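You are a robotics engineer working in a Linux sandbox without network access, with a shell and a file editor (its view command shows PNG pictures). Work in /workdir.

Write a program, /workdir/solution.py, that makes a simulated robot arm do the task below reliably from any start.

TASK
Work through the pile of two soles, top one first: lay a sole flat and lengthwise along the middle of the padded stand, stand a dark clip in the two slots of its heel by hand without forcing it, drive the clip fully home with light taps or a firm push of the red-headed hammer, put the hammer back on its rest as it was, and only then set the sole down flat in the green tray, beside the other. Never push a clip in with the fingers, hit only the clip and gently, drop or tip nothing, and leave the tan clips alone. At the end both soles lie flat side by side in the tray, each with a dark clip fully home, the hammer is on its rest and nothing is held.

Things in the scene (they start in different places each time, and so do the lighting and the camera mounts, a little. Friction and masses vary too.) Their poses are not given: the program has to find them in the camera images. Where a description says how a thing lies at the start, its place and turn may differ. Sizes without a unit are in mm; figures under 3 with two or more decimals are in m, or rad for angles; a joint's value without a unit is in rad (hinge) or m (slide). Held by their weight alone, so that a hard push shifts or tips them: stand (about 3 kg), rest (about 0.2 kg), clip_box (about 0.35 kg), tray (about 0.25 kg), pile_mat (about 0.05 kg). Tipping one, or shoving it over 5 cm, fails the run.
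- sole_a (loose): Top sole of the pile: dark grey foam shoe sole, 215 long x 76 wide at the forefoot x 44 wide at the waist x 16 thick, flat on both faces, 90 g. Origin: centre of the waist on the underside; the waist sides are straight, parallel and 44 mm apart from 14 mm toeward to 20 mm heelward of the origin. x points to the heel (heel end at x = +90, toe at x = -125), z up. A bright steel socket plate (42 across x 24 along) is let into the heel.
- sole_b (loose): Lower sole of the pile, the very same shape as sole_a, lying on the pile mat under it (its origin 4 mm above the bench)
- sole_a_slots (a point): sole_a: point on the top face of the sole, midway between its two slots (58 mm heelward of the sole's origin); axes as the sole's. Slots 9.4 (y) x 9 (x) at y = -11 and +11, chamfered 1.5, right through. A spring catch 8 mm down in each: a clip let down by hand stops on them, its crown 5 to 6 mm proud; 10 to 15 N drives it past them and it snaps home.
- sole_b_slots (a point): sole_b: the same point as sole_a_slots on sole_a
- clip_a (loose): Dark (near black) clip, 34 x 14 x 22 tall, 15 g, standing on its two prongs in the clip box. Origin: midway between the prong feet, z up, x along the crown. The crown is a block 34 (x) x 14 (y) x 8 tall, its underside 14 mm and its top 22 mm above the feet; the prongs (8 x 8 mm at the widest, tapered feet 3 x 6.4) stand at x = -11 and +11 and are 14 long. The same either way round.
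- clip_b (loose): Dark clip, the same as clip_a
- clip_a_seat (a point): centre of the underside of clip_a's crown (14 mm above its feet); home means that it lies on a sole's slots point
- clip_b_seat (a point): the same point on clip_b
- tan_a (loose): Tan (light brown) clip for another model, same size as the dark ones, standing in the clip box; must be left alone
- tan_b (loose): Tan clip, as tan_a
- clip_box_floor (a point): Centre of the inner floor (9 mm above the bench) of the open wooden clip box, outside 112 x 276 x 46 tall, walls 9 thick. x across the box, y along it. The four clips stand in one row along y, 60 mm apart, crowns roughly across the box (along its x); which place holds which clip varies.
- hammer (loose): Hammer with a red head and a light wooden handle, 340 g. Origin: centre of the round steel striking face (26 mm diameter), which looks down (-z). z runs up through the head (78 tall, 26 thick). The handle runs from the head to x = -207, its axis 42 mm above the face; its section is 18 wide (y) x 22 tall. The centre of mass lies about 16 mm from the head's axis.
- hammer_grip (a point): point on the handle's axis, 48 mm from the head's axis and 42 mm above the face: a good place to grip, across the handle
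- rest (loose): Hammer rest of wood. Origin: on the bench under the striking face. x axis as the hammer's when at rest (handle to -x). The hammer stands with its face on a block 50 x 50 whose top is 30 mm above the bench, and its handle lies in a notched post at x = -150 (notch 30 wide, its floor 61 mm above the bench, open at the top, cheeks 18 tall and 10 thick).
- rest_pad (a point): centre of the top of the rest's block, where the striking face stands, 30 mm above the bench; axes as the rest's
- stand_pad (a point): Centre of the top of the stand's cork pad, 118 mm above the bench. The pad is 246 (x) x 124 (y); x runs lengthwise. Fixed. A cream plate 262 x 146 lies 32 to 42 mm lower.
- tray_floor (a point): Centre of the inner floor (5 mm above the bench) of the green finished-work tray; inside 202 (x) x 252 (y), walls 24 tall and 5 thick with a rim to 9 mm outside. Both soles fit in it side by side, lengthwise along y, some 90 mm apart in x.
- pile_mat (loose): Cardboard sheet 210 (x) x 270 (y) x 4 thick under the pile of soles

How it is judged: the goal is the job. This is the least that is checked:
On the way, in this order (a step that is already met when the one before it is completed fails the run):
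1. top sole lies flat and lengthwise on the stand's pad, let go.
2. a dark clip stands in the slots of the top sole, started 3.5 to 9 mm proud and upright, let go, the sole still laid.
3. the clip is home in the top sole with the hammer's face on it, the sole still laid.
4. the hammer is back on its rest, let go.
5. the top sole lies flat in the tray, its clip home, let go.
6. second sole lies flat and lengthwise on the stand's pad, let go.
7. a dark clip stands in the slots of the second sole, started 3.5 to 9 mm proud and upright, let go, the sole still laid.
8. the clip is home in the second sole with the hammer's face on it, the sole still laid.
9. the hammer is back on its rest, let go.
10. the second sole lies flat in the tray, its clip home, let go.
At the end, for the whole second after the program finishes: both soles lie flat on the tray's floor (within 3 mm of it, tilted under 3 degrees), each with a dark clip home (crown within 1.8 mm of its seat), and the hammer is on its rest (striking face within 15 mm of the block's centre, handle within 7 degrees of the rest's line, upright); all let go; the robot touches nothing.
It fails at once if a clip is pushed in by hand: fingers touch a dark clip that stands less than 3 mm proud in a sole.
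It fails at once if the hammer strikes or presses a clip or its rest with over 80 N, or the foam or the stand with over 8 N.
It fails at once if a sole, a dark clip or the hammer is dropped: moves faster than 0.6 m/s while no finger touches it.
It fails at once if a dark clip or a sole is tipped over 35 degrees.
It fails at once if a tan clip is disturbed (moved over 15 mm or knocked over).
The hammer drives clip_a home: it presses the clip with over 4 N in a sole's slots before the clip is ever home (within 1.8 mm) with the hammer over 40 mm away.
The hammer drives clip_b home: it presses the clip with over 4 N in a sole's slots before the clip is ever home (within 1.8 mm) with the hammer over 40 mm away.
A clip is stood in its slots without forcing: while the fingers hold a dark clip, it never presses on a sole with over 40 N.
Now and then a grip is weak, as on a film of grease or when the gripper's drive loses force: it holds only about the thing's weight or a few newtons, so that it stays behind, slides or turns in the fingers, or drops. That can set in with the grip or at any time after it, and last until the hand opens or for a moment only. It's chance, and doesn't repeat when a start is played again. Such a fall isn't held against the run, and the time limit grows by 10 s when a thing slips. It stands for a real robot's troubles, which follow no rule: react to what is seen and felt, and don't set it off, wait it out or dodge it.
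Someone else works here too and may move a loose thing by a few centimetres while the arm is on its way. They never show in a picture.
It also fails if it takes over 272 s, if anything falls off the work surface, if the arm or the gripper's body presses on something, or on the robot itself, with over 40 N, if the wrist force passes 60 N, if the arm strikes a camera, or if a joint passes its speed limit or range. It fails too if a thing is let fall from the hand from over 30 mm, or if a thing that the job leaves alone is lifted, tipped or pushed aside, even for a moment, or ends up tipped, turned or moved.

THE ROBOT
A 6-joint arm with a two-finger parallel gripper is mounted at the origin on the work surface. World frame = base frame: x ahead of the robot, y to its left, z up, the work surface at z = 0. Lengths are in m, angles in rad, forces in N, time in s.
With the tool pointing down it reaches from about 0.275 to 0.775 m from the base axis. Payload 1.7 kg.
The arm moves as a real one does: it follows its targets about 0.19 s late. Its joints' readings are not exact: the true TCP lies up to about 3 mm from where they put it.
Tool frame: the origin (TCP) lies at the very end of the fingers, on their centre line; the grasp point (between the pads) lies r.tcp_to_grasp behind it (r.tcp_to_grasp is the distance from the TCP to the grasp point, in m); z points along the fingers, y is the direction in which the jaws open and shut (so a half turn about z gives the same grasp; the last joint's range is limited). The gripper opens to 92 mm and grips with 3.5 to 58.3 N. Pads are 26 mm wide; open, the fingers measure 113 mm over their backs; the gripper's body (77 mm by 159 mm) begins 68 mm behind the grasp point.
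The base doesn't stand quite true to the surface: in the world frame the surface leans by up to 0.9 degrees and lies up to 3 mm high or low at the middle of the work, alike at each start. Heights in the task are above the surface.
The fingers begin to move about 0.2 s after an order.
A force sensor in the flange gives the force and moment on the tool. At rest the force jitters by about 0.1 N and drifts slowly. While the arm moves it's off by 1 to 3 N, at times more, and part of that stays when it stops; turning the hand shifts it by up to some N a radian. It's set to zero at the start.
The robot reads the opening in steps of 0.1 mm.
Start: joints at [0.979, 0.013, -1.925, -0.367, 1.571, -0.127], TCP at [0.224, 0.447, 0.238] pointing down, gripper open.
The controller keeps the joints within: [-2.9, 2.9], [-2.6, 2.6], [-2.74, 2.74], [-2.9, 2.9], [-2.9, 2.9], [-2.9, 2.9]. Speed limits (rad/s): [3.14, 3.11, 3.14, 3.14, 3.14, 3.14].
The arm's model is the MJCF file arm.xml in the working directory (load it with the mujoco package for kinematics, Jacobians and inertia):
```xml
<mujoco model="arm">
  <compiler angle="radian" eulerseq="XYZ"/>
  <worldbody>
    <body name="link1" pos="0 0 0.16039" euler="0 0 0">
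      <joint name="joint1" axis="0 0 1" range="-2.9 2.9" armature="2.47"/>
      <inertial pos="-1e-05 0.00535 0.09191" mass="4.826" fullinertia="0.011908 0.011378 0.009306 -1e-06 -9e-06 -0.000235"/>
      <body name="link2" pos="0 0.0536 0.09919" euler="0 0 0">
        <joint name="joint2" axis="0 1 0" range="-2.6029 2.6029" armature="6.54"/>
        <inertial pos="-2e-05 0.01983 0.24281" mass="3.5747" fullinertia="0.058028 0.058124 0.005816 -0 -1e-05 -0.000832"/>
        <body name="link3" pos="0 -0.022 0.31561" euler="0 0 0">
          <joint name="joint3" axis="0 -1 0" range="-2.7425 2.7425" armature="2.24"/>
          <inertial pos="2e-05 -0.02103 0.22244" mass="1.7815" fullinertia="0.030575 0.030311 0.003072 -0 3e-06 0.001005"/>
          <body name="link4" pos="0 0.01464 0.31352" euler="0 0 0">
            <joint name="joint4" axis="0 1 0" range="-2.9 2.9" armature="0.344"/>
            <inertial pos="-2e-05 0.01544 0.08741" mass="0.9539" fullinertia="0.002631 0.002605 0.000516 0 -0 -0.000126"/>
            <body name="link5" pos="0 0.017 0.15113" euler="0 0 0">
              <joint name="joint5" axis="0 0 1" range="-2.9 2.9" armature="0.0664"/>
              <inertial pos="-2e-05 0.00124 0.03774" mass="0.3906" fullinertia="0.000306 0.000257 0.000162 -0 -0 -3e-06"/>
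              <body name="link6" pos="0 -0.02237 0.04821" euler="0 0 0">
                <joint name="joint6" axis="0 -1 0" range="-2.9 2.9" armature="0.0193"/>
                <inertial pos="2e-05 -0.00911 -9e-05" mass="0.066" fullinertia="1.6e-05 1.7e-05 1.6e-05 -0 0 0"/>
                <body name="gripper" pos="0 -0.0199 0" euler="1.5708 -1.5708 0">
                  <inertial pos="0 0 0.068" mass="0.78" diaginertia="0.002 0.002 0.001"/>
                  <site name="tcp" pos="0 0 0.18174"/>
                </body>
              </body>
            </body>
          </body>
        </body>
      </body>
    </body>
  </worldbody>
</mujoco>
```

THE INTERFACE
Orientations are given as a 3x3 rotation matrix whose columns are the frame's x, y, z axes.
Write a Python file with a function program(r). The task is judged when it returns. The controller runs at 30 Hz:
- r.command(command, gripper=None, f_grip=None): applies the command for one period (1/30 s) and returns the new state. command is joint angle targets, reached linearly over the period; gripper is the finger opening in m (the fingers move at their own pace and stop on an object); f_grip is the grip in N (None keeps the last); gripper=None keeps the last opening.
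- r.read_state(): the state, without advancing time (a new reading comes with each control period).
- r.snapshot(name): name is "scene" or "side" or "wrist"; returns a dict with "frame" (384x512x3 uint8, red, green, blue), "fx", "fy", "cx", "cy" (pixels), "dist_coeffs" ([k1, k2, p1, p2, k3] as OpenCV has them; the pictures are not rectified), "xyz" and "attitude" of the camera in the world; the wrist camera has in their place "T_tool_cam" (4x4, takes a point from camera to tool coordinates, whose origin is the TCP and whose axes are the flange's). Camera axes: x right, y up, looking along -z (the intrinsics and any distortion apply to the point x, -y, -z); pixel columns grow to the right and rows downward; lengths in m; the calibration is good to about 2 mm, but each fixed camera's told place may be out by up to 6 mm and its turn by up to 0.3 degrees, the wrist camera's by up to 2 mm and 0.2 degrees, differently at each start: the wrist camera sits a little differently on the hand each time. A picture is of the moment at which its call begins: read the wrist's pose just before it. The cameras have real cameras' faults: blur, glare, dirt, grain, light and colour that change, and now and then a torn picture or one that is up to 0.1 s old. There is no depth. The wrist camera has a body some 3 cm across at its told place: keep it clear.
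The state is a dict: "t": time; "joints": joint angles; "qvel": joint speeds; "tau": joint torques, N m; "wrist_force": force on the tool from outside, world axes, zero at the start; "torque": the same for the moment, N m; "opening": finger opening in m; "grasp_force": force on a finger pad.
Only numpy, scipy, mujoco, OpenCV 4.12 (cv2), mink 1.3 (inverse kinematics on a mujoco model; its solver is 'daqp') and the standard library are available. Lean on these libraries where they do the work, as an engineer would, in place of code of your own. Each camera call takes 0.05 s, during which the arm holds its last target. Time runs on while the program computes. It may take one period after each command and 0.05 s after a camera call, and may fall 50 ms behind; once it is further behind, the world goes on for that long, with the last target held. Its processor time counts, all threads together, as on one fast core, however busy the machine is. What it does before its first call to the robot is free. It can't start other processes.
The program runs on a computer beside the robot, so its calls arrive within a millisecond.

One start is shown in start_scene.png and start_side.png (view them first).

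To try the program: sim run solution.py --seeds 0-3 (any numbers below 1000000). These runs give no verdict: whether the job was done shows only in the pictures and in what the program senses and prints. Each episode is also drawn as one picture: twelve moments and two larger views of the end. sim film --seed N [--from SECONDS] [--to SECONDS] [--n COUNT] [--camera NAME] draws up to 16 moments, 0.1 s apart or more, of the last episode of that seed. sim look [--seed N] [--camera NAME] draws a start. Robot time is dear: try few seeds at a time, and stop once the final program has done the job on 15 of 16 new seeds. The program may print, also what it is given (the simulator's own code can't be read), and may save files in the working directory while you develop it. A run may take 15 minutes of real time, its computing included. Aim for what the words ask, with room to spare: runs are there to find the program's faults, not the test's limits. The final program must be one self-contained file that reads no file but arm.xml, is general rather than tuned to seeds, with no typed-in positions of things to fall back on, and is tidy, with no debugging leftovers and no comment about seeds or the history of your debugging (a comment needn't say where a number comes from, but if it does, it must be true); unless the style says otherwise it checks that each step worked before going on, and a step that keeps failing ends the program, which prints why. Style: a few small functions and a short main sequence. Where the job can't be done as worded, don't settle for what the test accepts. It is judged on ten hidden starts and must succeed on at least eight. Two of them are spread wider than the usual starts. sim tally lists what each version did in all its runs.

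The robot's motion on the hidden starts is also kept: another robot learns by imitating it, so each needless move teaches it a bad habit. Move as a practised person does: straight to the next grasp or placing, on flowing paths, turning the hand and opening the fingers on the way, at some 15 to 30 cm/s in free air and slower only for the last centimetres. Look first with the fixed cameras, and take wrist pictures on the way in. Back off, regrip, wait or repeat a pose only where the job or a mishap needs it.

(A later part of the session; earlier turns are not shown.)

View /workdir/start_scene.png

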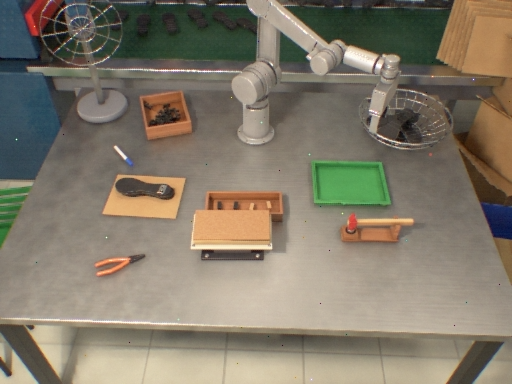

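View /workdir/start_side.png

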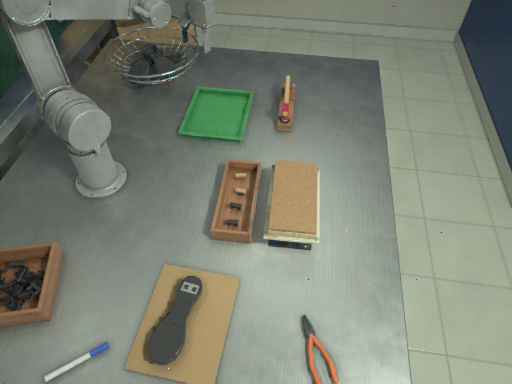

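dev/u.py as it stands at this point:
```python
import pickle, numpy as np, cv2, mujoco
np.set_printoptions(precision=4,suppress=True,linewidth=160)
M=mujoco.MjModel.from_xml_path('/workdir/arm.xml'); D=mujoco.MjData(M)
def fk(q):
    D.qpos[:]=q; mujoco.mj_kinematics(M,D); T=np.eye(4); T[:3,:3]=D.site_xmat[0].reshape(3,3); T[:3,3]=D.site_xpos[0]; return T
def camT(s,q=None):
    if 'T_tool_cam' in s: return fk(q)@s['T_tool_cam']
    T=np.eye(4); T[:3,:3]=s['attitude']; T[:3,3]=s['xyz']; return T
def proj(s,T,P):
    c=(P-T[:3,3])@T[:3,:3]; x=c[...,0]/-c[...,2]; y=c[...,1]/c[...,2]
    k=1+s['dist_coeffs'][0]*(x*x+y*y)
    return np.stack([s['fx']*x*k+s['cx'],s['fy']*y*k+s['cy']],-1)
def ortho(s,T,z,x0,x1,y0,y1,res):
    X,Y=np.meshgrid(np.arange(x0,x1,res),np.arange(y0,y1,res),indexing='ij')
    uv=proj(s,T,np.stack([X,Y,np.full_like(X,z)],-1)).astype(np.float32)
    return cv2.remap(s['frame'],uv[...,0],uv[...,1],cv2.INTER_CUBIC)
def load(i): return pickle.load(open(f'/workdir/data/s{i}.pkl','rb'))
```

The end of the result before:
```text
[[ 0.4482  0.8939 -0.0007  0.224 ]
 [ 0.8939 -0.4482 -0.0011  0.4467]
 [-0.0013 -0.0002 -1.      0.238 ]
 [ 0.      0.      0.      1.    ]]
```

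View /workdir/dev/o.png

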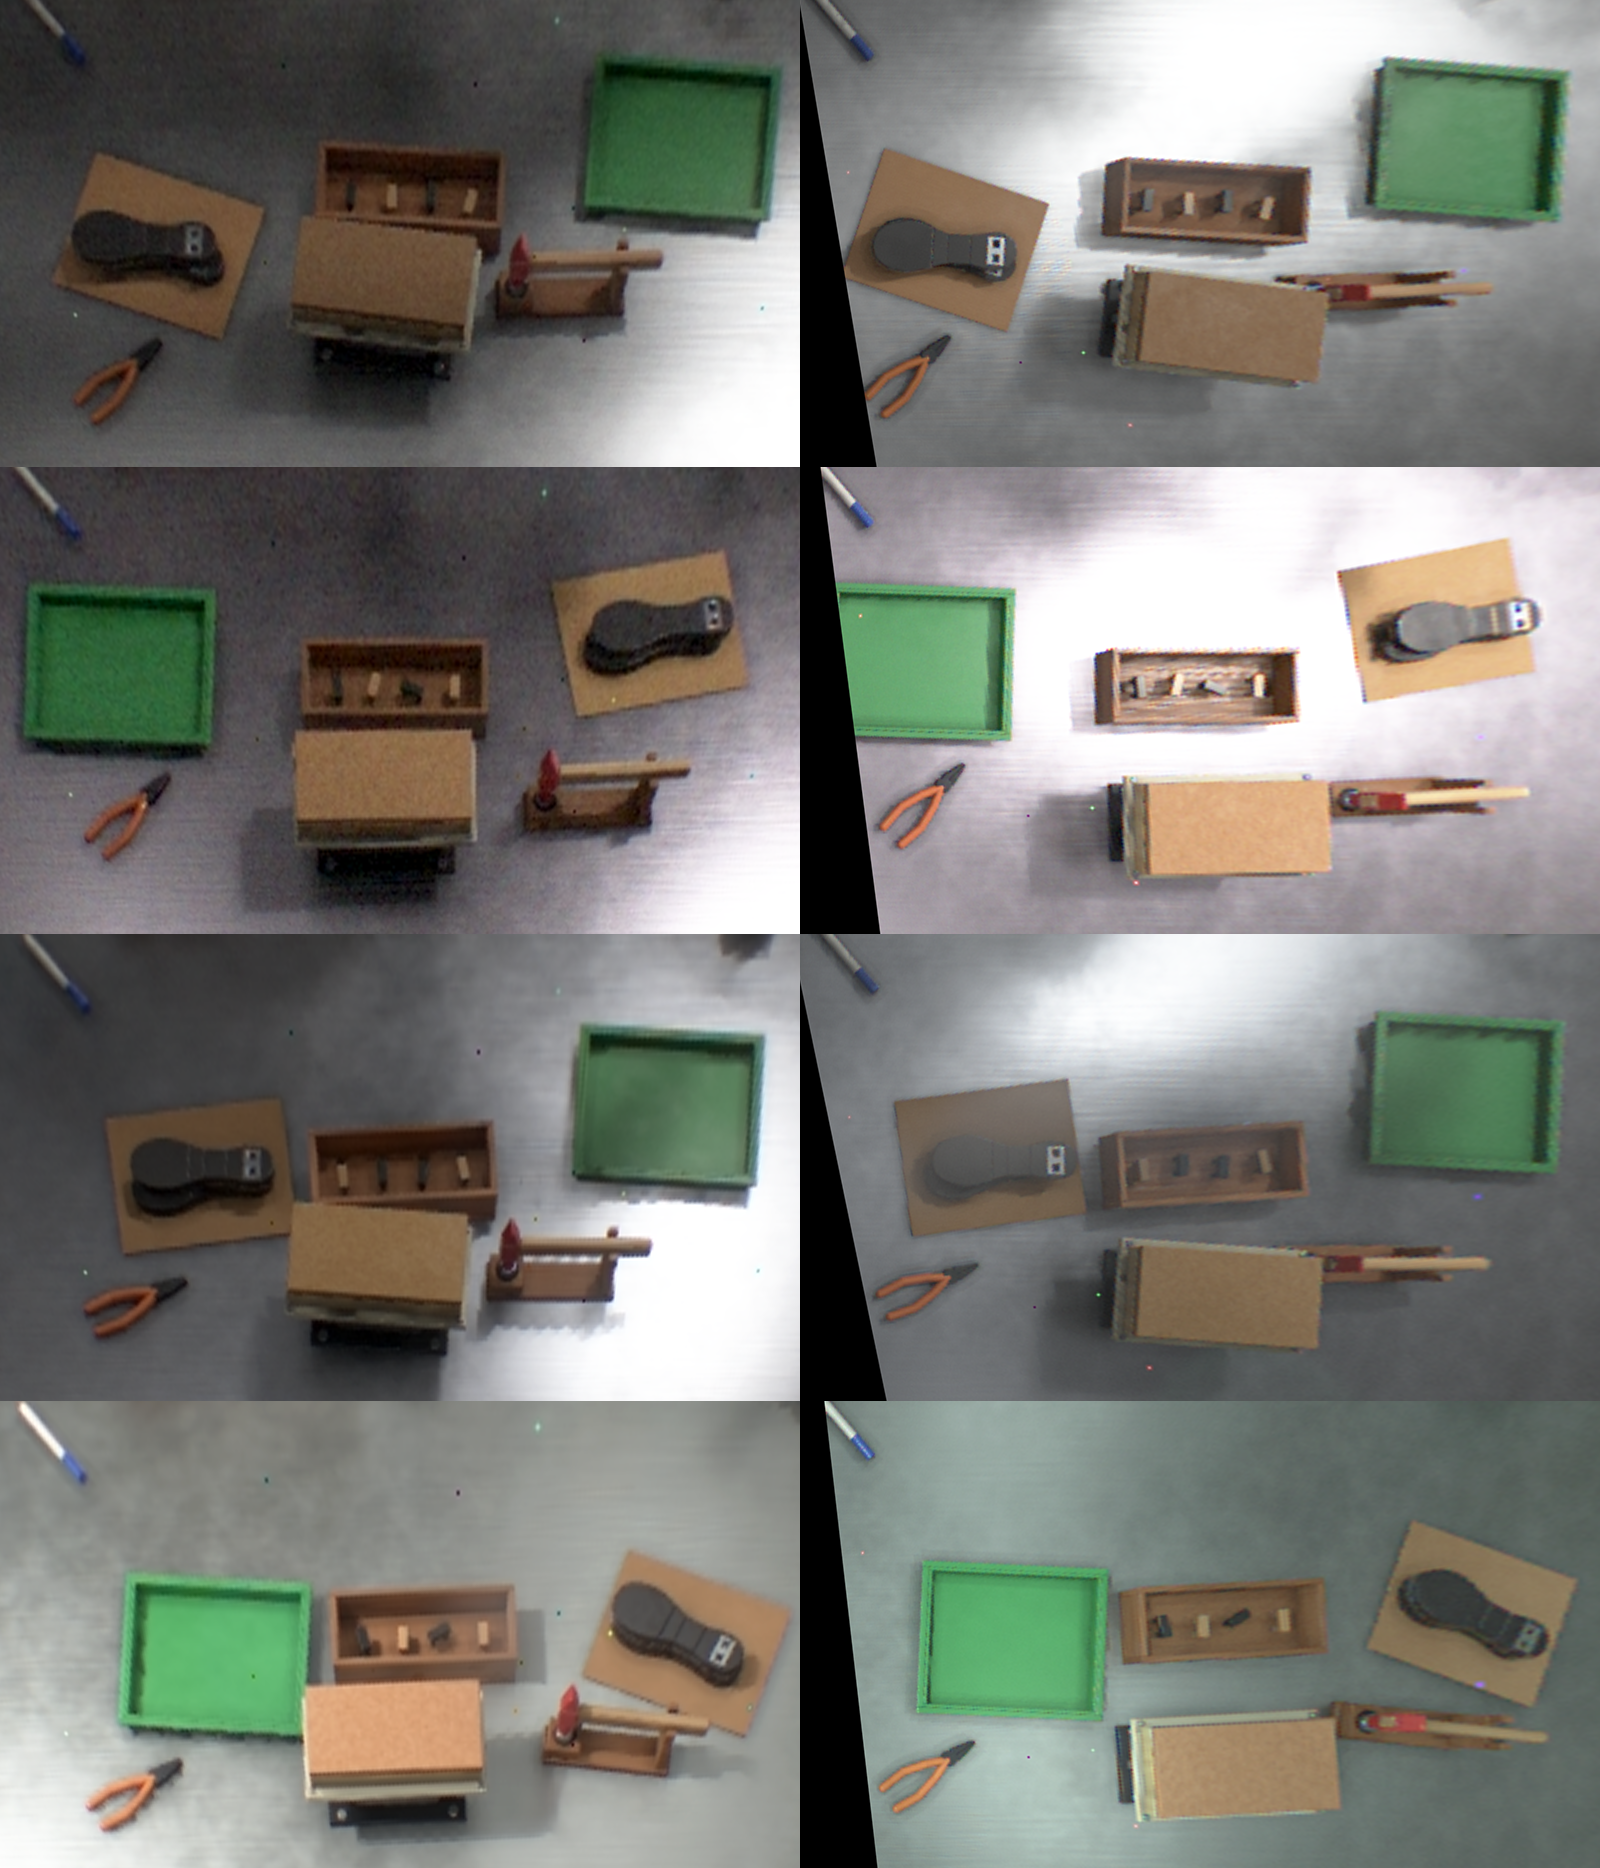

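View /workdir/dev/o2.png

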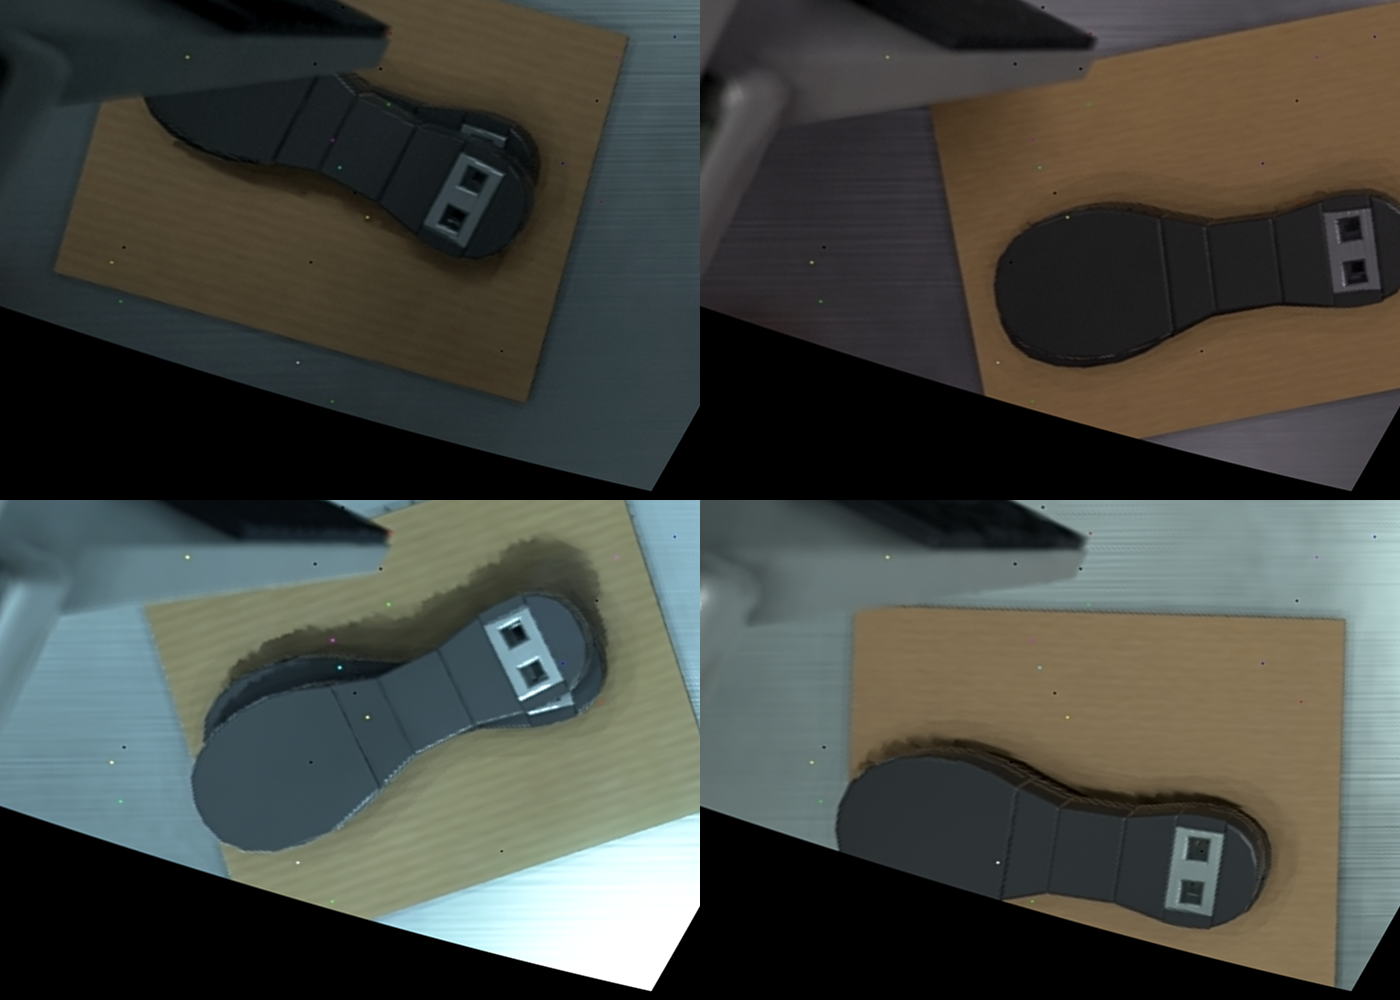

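```bash
cd /workdir/dev && cat > vis0.py <<'E'
import numpy as np, cv2
from collections import namedtuple
cv2.setNumThreads(1)
def rot(a): return np.array([[np.cos(a),-np.sin(a)],[np.sin(a),np.cos(a)]])
def box(x,y,lx,ly): return np.array([[-1,-1],[1,-1],[1,1],[-1,1]])*[lx/2,ly/2]+[x,y]
def mirrored(h): h=np.array(h,float); return np.vstack([h,h[::-1]*[1,-1]])
LIGHT,WARM,GREEN,RED=(.3,.4,.3),(1,0,-1),(-.5,1,-.5),(1,-1,0)
OUT=mirrored([(-125,4),(-121,17),(-110,29),(-95,36),(-78,38),(-58,36),(-38,30),(-14,22),(20,22),(46,27),(62,28),(74,24),(84,16),(90,4)])
SOLE=[(WARM,[(OUT,0,0,-1)]),(LIGHT,[(OUT,0,0,-1),(box(58,0,24,42),0,0,1)])]
PAD=[(WARM,[(box(0,0,246,124),0,0,1)])]
BOX=[(WARM,[(box(0,0,112,276),-46,0,1)])]
TRAY=[(GREEN,[(box(0,0,220,270),-26,0,1)])]
HAMMER=[((1,-1.5,.5),[(box(0,0,26,26),-25,25,1)]),((.3,1,-.8),[(box(-110,0,194,18),-8,8,1)])]
class View:
    def __init__(s,shot,T):
        s.log=np.log(cv2.medianBlur(shot['frame'],3).astype(np.float32)+12)
        s.K=np.array([[shot['fx'],0,shot['cx']],[0,shot['fy'],shot['cy']],[0,0,1]]); s.dist=np.array(shot['dist_coeffs'])
        s.R=T[:3,:3]*[1,-1,-1]; s.eye=T[:3,3]
    def ortho(s,c,half,res):
        H=s.R.T@np.column_stack([[res,0,0],[0,res,0],c-[half[0]*res,half[1]*res,0]-s.eye])
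        mx,my=cv2.initUndistortRectifyMap(s.K,s.dist,np.linalg.inv(H),np.eye(3),(2*half[0]+1,2*half[1]+1),cv2.CV_32FC1)
        return cv2.remap(s.log,mx,my,cv2.INTER_LINEAR,borderMode=cv2.BORDER_REPLICATE)
def grad(a,sig=1.):
    a=cv2.GaussianBlur(a,(0,0),sig); return np.dstack([cv2.Sobel(a,cv2.CV_32F,1,0,scale=1/8),cv2.Sobel(a,cv2.CV_32F,0,1,scale=1/8)])
def draw(prisms,eye,yaw,half,res):
    im=np.zeros((2*half+1,)*2,np.float32)
    for poly,z0,z1,v in prisms:
        p=poly@rot(yaw).T/1000
        pts=np.vstack([eye[:2]+(p-eye[:2])*eye[2]/(eye[2]-z/1000) for z in {z0,z1}])
        pts=np.round((pts/res+half)*16).astype(np.int32)
        m=np.zeros(im.shape,np.uint8); cv2.fillPoly(m,[pts if z0==z1 else cv2.convexHull(pts)],255,cv2.LINE_AA,4)
        im+=(v-im)*m/255
    return im
def scores(view,model,c,reach,yaws,res):
    half=int(max(np.linalg.norm(p[0],axis=1).max() for l in model for p in l[1])/1000/res)+8
    n=np.round(np.array(reach)/res).astype(int)
    o=view.ortho(c,n+half,res); out=0
    for w,pr in model:
        g=grad(o@np.float32(w)); g/=np.sqrt((g*g).sum(2,keepdims=True)+.03**2)
        s=[]
        for a in yaws:
            t=grad(draw(pr,view.eye-c,a,half,res)); t/=np.linalg.norm(t,axis=2).sum()
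            s.append(cv2.matchTemplate(g,t,cv2.TM_CCORR))
        out=out+np.array(s)/len(model)
    return out
E
cat > t0.py <<'E'
from u import *; from vis0 import *; import time
from scipy.ndimage import maximum_filter
rows=[];res_all={}
for i in range(14):
    d=load(i); V=[View(d[c],camT(d[c])) for c in('scene','side')]; ims=[d[c]['frame'].copy() for c in('scene','side')]
    t=time.process_time(); txt=f'{i:2d}'
    for nm,m,z,span in(('sole',SOLE,.036,360),('pad',PAD,.118,180),('box',BOX,.046,180),('tray',TRAY,.026,180),('ham',HAMMER,.072,360)):
        yaws=np.radians(np.arange(0,span,7.5)); res=.006; c=np.array([.5,0,z]); 
        S=sum(maximum_filter(scores(v,m,c,(.3,.6),yaws,res),(1,3,3)) for v in V)/2
        k,iy,ix=np.unravel_index(S.argmax(),S.shape); p=c+[(ix-50)*res,(iy-100)*res,0]; a=yaws[k]; s1=S.max()
        S[:,max(iy-15,0):iy+15,max(ix-15,0):ix+15]=0; s2=S.max()
        ps=[]
        for v in V:
            ys=a+np.radians(np.arange(-6,7,1.5)); S=scores(v,m,p,(.021,.021),ys,.003); k,iy,ix=np.unravel_index(S.argmax(),S.shape); ps.append([*(p+[(ix-7)*.003,(iy-7)*.003,0]),ys[k]])
        q=np.mean(ps,0); res_all[i,nm]=q
        txt+=f' |{nm} {q[0]:.3f} {q[1]:6.3f} {np.degrees(q[3]):4.0f} s{s1:.2f}/{s2:.2f} d{1000*np.linalg.norm(np.subtract(*ps)[:2]):2.0f}'
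        for im,cn in zip(ims,('scene','side')):
            for l in m:
                for pr in l[1]:
                    P=np.c_[pr[0]@rot(q[3]).T/1000+q[:2],np.full(len(pr[0]),z)]
                    cv2.polylines(im,[np.round(proj(d[cn],camT(d[cn]),P)).astype(np.int32)],True,(0,255,255),1)
    print(txt,'%.2f'%(time.process_time()-t)); rows.append(ims[1][40:,120:400])
pickle.dump(res_all,open('coarse.pkl','wb'))
cv2.imwrite('o.png',np.vstack([np.hstack(rows[:7]),np.hstack(rows[7:])])[...,::-1])
E
OMP_NUM_THREADS=1 python3 t0.py
```

View /workdir/dev/o.png

```text
 0 |sole 0.524 -0.367   85 s0.72/0.44 d12 |pad 0.643 -0.029   82 s0.70/0.38 d13 |box 0.446  0.011   -4 s0.67/0.40 d15 |tray 0.350  0.420  176 s0.79/0.34 d17 |ham 0.581  0.189  274 s0.52/0.42 d30 15.76
 1 |sole 0.345  0.317   69 s0.62/0.39 d23 |pad 0.638 -0.087   92 s0.73/0.39 d19 |box 0.464 -0.048    3 s0.66/0.41 d13 |tray 0.445 -0.380    4 s0.81/0.34 d 4 |ham 0.568  0.135  278 s0.57/0.35 d 7 16.55
 2 |sole 0.515 -0.317   80 s0.73/0.39 d11 |pad 0.656 -0.027   87 s0.62/0.41 d17 |box 0.434 -0.001   -2 s0.72/0.42 d20 |tray 0.322  0.306   -4 s0.84/0.35 d 7 |ham 0.551  0.177  268 s0.60/0.32 d 8 15.28
 3 |sole 0.330  0.290   94 s0.69/0.44 d13 |pad 0.653 -0.033   83 s0.69/0.37 d19 |box 0.462 -0.032    1 s0.71/0.45 d17 |tray 0.468 -0.335    0 s0.87/0.36 d 4 |ham 0.681  0.189  274 s0.66/0.34 d 3 14.82
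 4 |sole 0.397 -0.345  105 s0.63/0.38 d 3 |pad 0.684 -0.072   92 s0.82/0.38 d 7 |box 0.474 -0.032    4 s0.58/0.41 d 4 |tray 0.330  0.294   -4 s0.81/0.36 d 9 |ham 0.532  0.213  270 s0.66/0.41 d11 14.26
 5 |sole 0.388  0.408   99 s0.62/0.41 d 9 |pad 0.690 -0.019   91 s0.76/0.41 d15 |box 0.483 -0.007    1 s0.65/0.42 d13 |tray 0.437 -0.423   -2 s0.81/0.39 d 8 |ham 0.645  0.219  275 s0.55/0.32 d 9 15.57
 6 |sole 0.414 -0.295   88 s0.69/0.44 d 9 |pad 0.668  0.036   92 s0.79/0.35 d 6 |box 0.488  0.036    1 s0.70/0.44 d13 |tray 0.347  0.425   -2 s0.84/0.37 d 3 |ham 0.565  0.293  273 s0.61/0.35 d15 15.99
 7 |sole 0.351  0.354  113 s0.69/0.40 d15 |pad 0.688 -0.081   86 s0.69/0.43 d16 |box 0.483 -0.066   -4 s0.70/0.43 d 3 |tray 0.380 -0.395   -2 s0.86/0.35 d12 |ham 0.633  0.146  263 s0.72/0.38 d 4 14.81
 8 |sole 0.431 -0.411   61 s0.66/0.39 d 8 |pad 0.680 -0.078   94 s0.64/0.40 d30 |box 0.483 -0.060   -2 s0.69/0.43 d22 |tray 0.322  0.300    3 s0.87/0.37 d16 |ham 0.613  0.121  265 s0.66/0.34 d13 15.65
 9 |sole 0.442  0.358   92 s0.69/0.45 d13 |pad 0.720  0.000   86 s0.71/0.40 d16 |box 0.502  0.044   -1 s0.56/0.48 d21 |tray 0.500 -0.276    3 s0.82/0.34 d 0 |ham 0.659  0.216   -2 s0.47/0.35 d 8 15.76
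10 |sole 0.502 -0.279   94 s0.64/0.40 d 9 |pad 0.700 -0.030   86 s0.67/0.40 d21 |box 0.504  0.005    4 s0.63/0.50 d15 |tray 0.389  0.407   -4 s0.73/0.30 d15 |ham 0.645  0.164  273 s0.56/0.41 d 4 15.97
11 |sole 0.476 -0.301  111 s0.61/0.35 d 7 |pad 0.656  0.036   98 s0.63/0.39 d 6 |box 0.452  0.036   -4 s0.71/0.41 d 6 |tray 0.473  0.423  176 s0.85/0.36 d13 |ham 0.635  0.226  269 s0.63/0.42 d34 14.57
12 |sole 0.497  0.427   63 s0.61/0.37 d30 |pad 0.706 -0.006   92 s0.72/0.40 d27 |box 0.492  0.036    4 s0.70/0.45 d27 |tray 0.514 -0.279   -3 s0.83/0.34 d11 |ham 0.639  0.247  262 s0.61/0.36 d21 15.00
13 |sole 0.432  0.335   82 s0.63/0.38 d15 |pad 0.639 -0.078   86 s0.64/0.35 d22 |box 0.448 -0.083    2 s0.59/0.43 d15 |tray 0.468 -0.404   -2 s0.76/0.37 d 4 |ham 0.677  0.198  275 s0.45/0.33 d30 15.57
```

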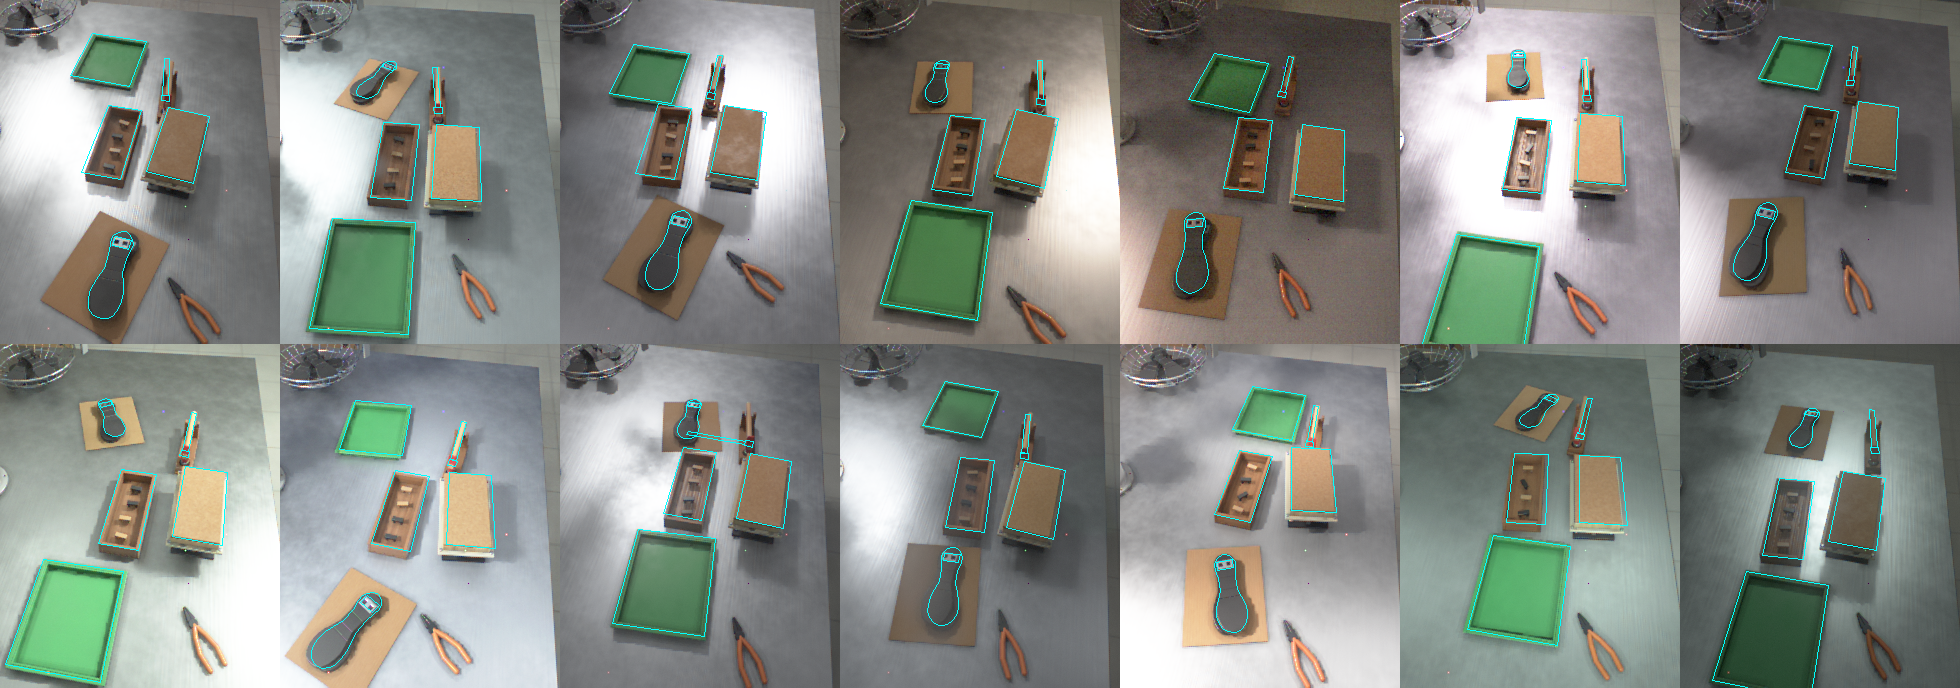

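```bash
cd /workdir/dev && cat > explore.py <<'E'
import pickle, numpy as np, mujoco, mink, time
np.set_printoptions(precision=4,suppress=True,linewidth=160)
model=mujoco.MjModel.from_xml_path('arm.xml')
class Arm:
    def __init__(s,r):
        s.r=r; s.st=r.read_state(); s.cfg=mink.Configuration(model); s.cfg.update(s.st['joints']); s.data=mujoco.MjData(model)
        s.task=mink.FrameTask('tcp','site',1.,1.)
        T=s.tool(); s.goal=np.r_[T[:3,3],np.arctan2(T[1,0],T[0,0])]; s.strokes=[]; s.log=[]; s.shots=[]; s.op=None; s.fg=None
    def tool(s):
        s.data.qpos[:]=s.st['joints']; mujoco.mj_kinematics(model,s.data); T=np.eye(4); T[:3,:3]=s.data.site_xmat[0].reshape(3,3); T[:3,3]=s.data.site_xpos[0]; return T
    def go(s,g,T,lin=False):
        g=np.array(g,float); s.strokes.append((s.st['t'],T,g-s.goal,lin)); s.goal=g
    def at(s,t):
        p=s.goal.copy()
        for t0,T,d,lin in s.strokes:
            u=np.clip((t-t0)/T,0,1); p-=d*(1-(u if lin else u**3*(10-15*u+6*u*u)))
        return p
    def tick(s):
        t=s.r.read_state()['t']+1/30; p=s.at(t); s.strokes=[k for k in s.strokes if k[0]+k[1]>t]
        c,n=np.cos(p[3]),np.sin(p[3]); T=np.eye(4); T[:3,:3]=[[c,n,0],[n,-c,0],[0,0,-1]]; T[:3,3]=p[:3]
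        s.task.set_target(mink.SE3.from_matrix(T))
        for _ in range(2): s.cfg.integrate_inplace(mink.solve_ik(s.cfg,[s.task],1.,'daqp',1e-9),1.)
        s.st=s.r.command(s.cfg.q,s.op,s.fg); s.log.append((s.st['t'],p,s.tool()[:3,3].copy(),s.cfg.q.copy(),s.st))
    def run(s,extra=0):
        while s.strokes: s.tick()
        for _ in range(int(extra*30)): s.tick()
    def move(s,g,extra=0,v=.25):
        d=np.array(g)-s.goal; s.go(g,max(.5,1.5*np.linalg.norm(d[:3])/v,abs(d[3])*1.2)); s.run(extra)
    def snap(s,tag,cam='wrist'):
        s.st=s.r.read_state(); q=s.st['joints'].copy(); sh=s.r.snapshot(cam); s.shots.append((tag,s.st['t'],q,s.st['opening'],sh))
    def touch(s,z0,z1,v=.006):
        g=s.goal.copy(); g[2]=z0; s.move(g,.2); g=g.copy(); g[2]=z1; s.go(g,(z0-z1)/v,True)
        for _ in range(8): s.tick()
        f0=s.st['wrist_force'][2]
        while s.strokes and s.st['wrist_force'][2]-f0<2.5: s.tick()
        z=s.tool()[:3,3].copy(); print('touch t=%.2f'%s.st['t'],z,s.st['wrist_force'][2]-f0)
        s.goal=s.at(s.st['t']); s.strokes=[]; s.run(.3); print('   after',s.tool()[:3,3],s.goal,s.st['wrist_force'][2]-f0)
def program(r):
    C=pickle.load(open('dev/coarse.pkl','rb')); xyz=r.snapshot('scene')['xyz']
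    i=[k for k in range(14) if np.allclose(pickle.load(open(f'data/s{k}.pkl','rb'))['scene']['xyz'],xyz)][0]
    a=Arm(r); H=np.pi/2
    try:
        so,pad,bx,tr,ha=[C[i,n] for n in('sole','pad','box','tray','ham')]
        def hover(tag,x,y,yaw,zs,op):
            a.op=op; a.move([*a.goal[:2],.22,a.goal[3]]); 
            g=np.array([x,y,.22,yaw]); d=g-a.goal; a.go(g,max(.5,1.5*np.linalg.norm(d[:3])/.25,abs(d[3])*1.2))
            k=0
            while a.strokes:
                a.tick(); k+=1
                if k%8==0 and tag in('sole','box'): a.snap(tag+'_mv')
            for z in zs: a.move([x,y,z,yaw],.35); a.snap(tag)
        hover('sole',so[0],so[1],so[3],(.2,.12,.07,.045),.08)
        hover('pad',pad[0],pad[1],pad[3],(.22,.16),.04); a.op=0.; a.touch(.132,.10)
        hover('box',bx[0],bx[1]-.03,bx[3]*0,(.18,.11,.06),.04)
        a.move([bx[0],bx[1]+.03,.06,0],.35); a.snap('box')
        hover('ham',ha[0]-.048*np.cos(ha[3]),ha[1]-.048*np.sin(ha[3]),ha[3]-np.pi,(.22,.17,.125),.06)
        hover('tray',tr[0],tr[1],H,(.2,.12),.0); a.touch(.02,-.012)
        for x,y in (((.30,0.),(.30,-.2)) if i%2==0 else ((.30,0.),(.3,.12))):
            a.move([*a.goal[:2],.1,H]); a.move([x,y,.1,H]); a.touch(.014,-.015)
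        a.move([*a.goal[:2],.1,H])
    finally:
        pickle.dump((a.log,a.shots),open(f'data/ex{i}.pkl','wb'))
E
cd .. && time sim run dev/explore.py --seeds 0-1
```

```text
seed 0: stopped at 42.58 s: the force at the wrist passed 60 N (42.58 s)
  peaks (forces smoothed over 0.04 s; joint_speed as a share of its limit): {'wrist_N': 64.05, 'joint_speed': 0.86}
  printed:
    touch t=17.05 [ 0.6426 -0.0285  0.12  ] 4.726810729108268
       after [ 0.643  -0.0285  0.12  ] [ 0.6425 -0.0285  0.1188  1.4399] 6.580480524154725
    touch t=36.62 [0.35   0.4201 0.0023] 4.489415275614725
       after [0.3507 0.4207 0.0023] [0.35   0.42   0.0012 1.5708] 7.233351292469166
    touch t=42.52 [ 0.3247  0.0001 -0.002 ] 22.9921469385536
seed 1: stopped at 40.32 s: the force at the wrist passed 60 N (40.32 s)
  peaks (forces smoothed over 0.04 s; joint_speed as a share of its limit): {'wrist_N': 64.91, 'joint_speed': 0.86}
  printed:
    touch t=13.67 [ 0.6381 -0.087   0.1202] 5.171745750957107
       after [ 0.6383 -0.0871  0.1202] [ 0.638  -0.087   0.119   1.6101] 7.978070596670767
    touch t=34.48 [ 0.4445 -0.3795  0.0067] 3.6484607439508165
       after [ 0.4451 -0.3801  0.0067] [ 0.4445 -0.3795  0.0056  1.5708] 5.986380370079005
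    touch t=40.25 [ 0.3247  0.0003 -0.002 ] 22.625457176246197
seed 0 drawn, picture: /workdir/pics/film_16_0.png
seed 1 drawn, picture: /workdir/pics/film_16_1.png
2 run

real	1m48.898s
user	0m0.047s
sys	0m0.017s
```

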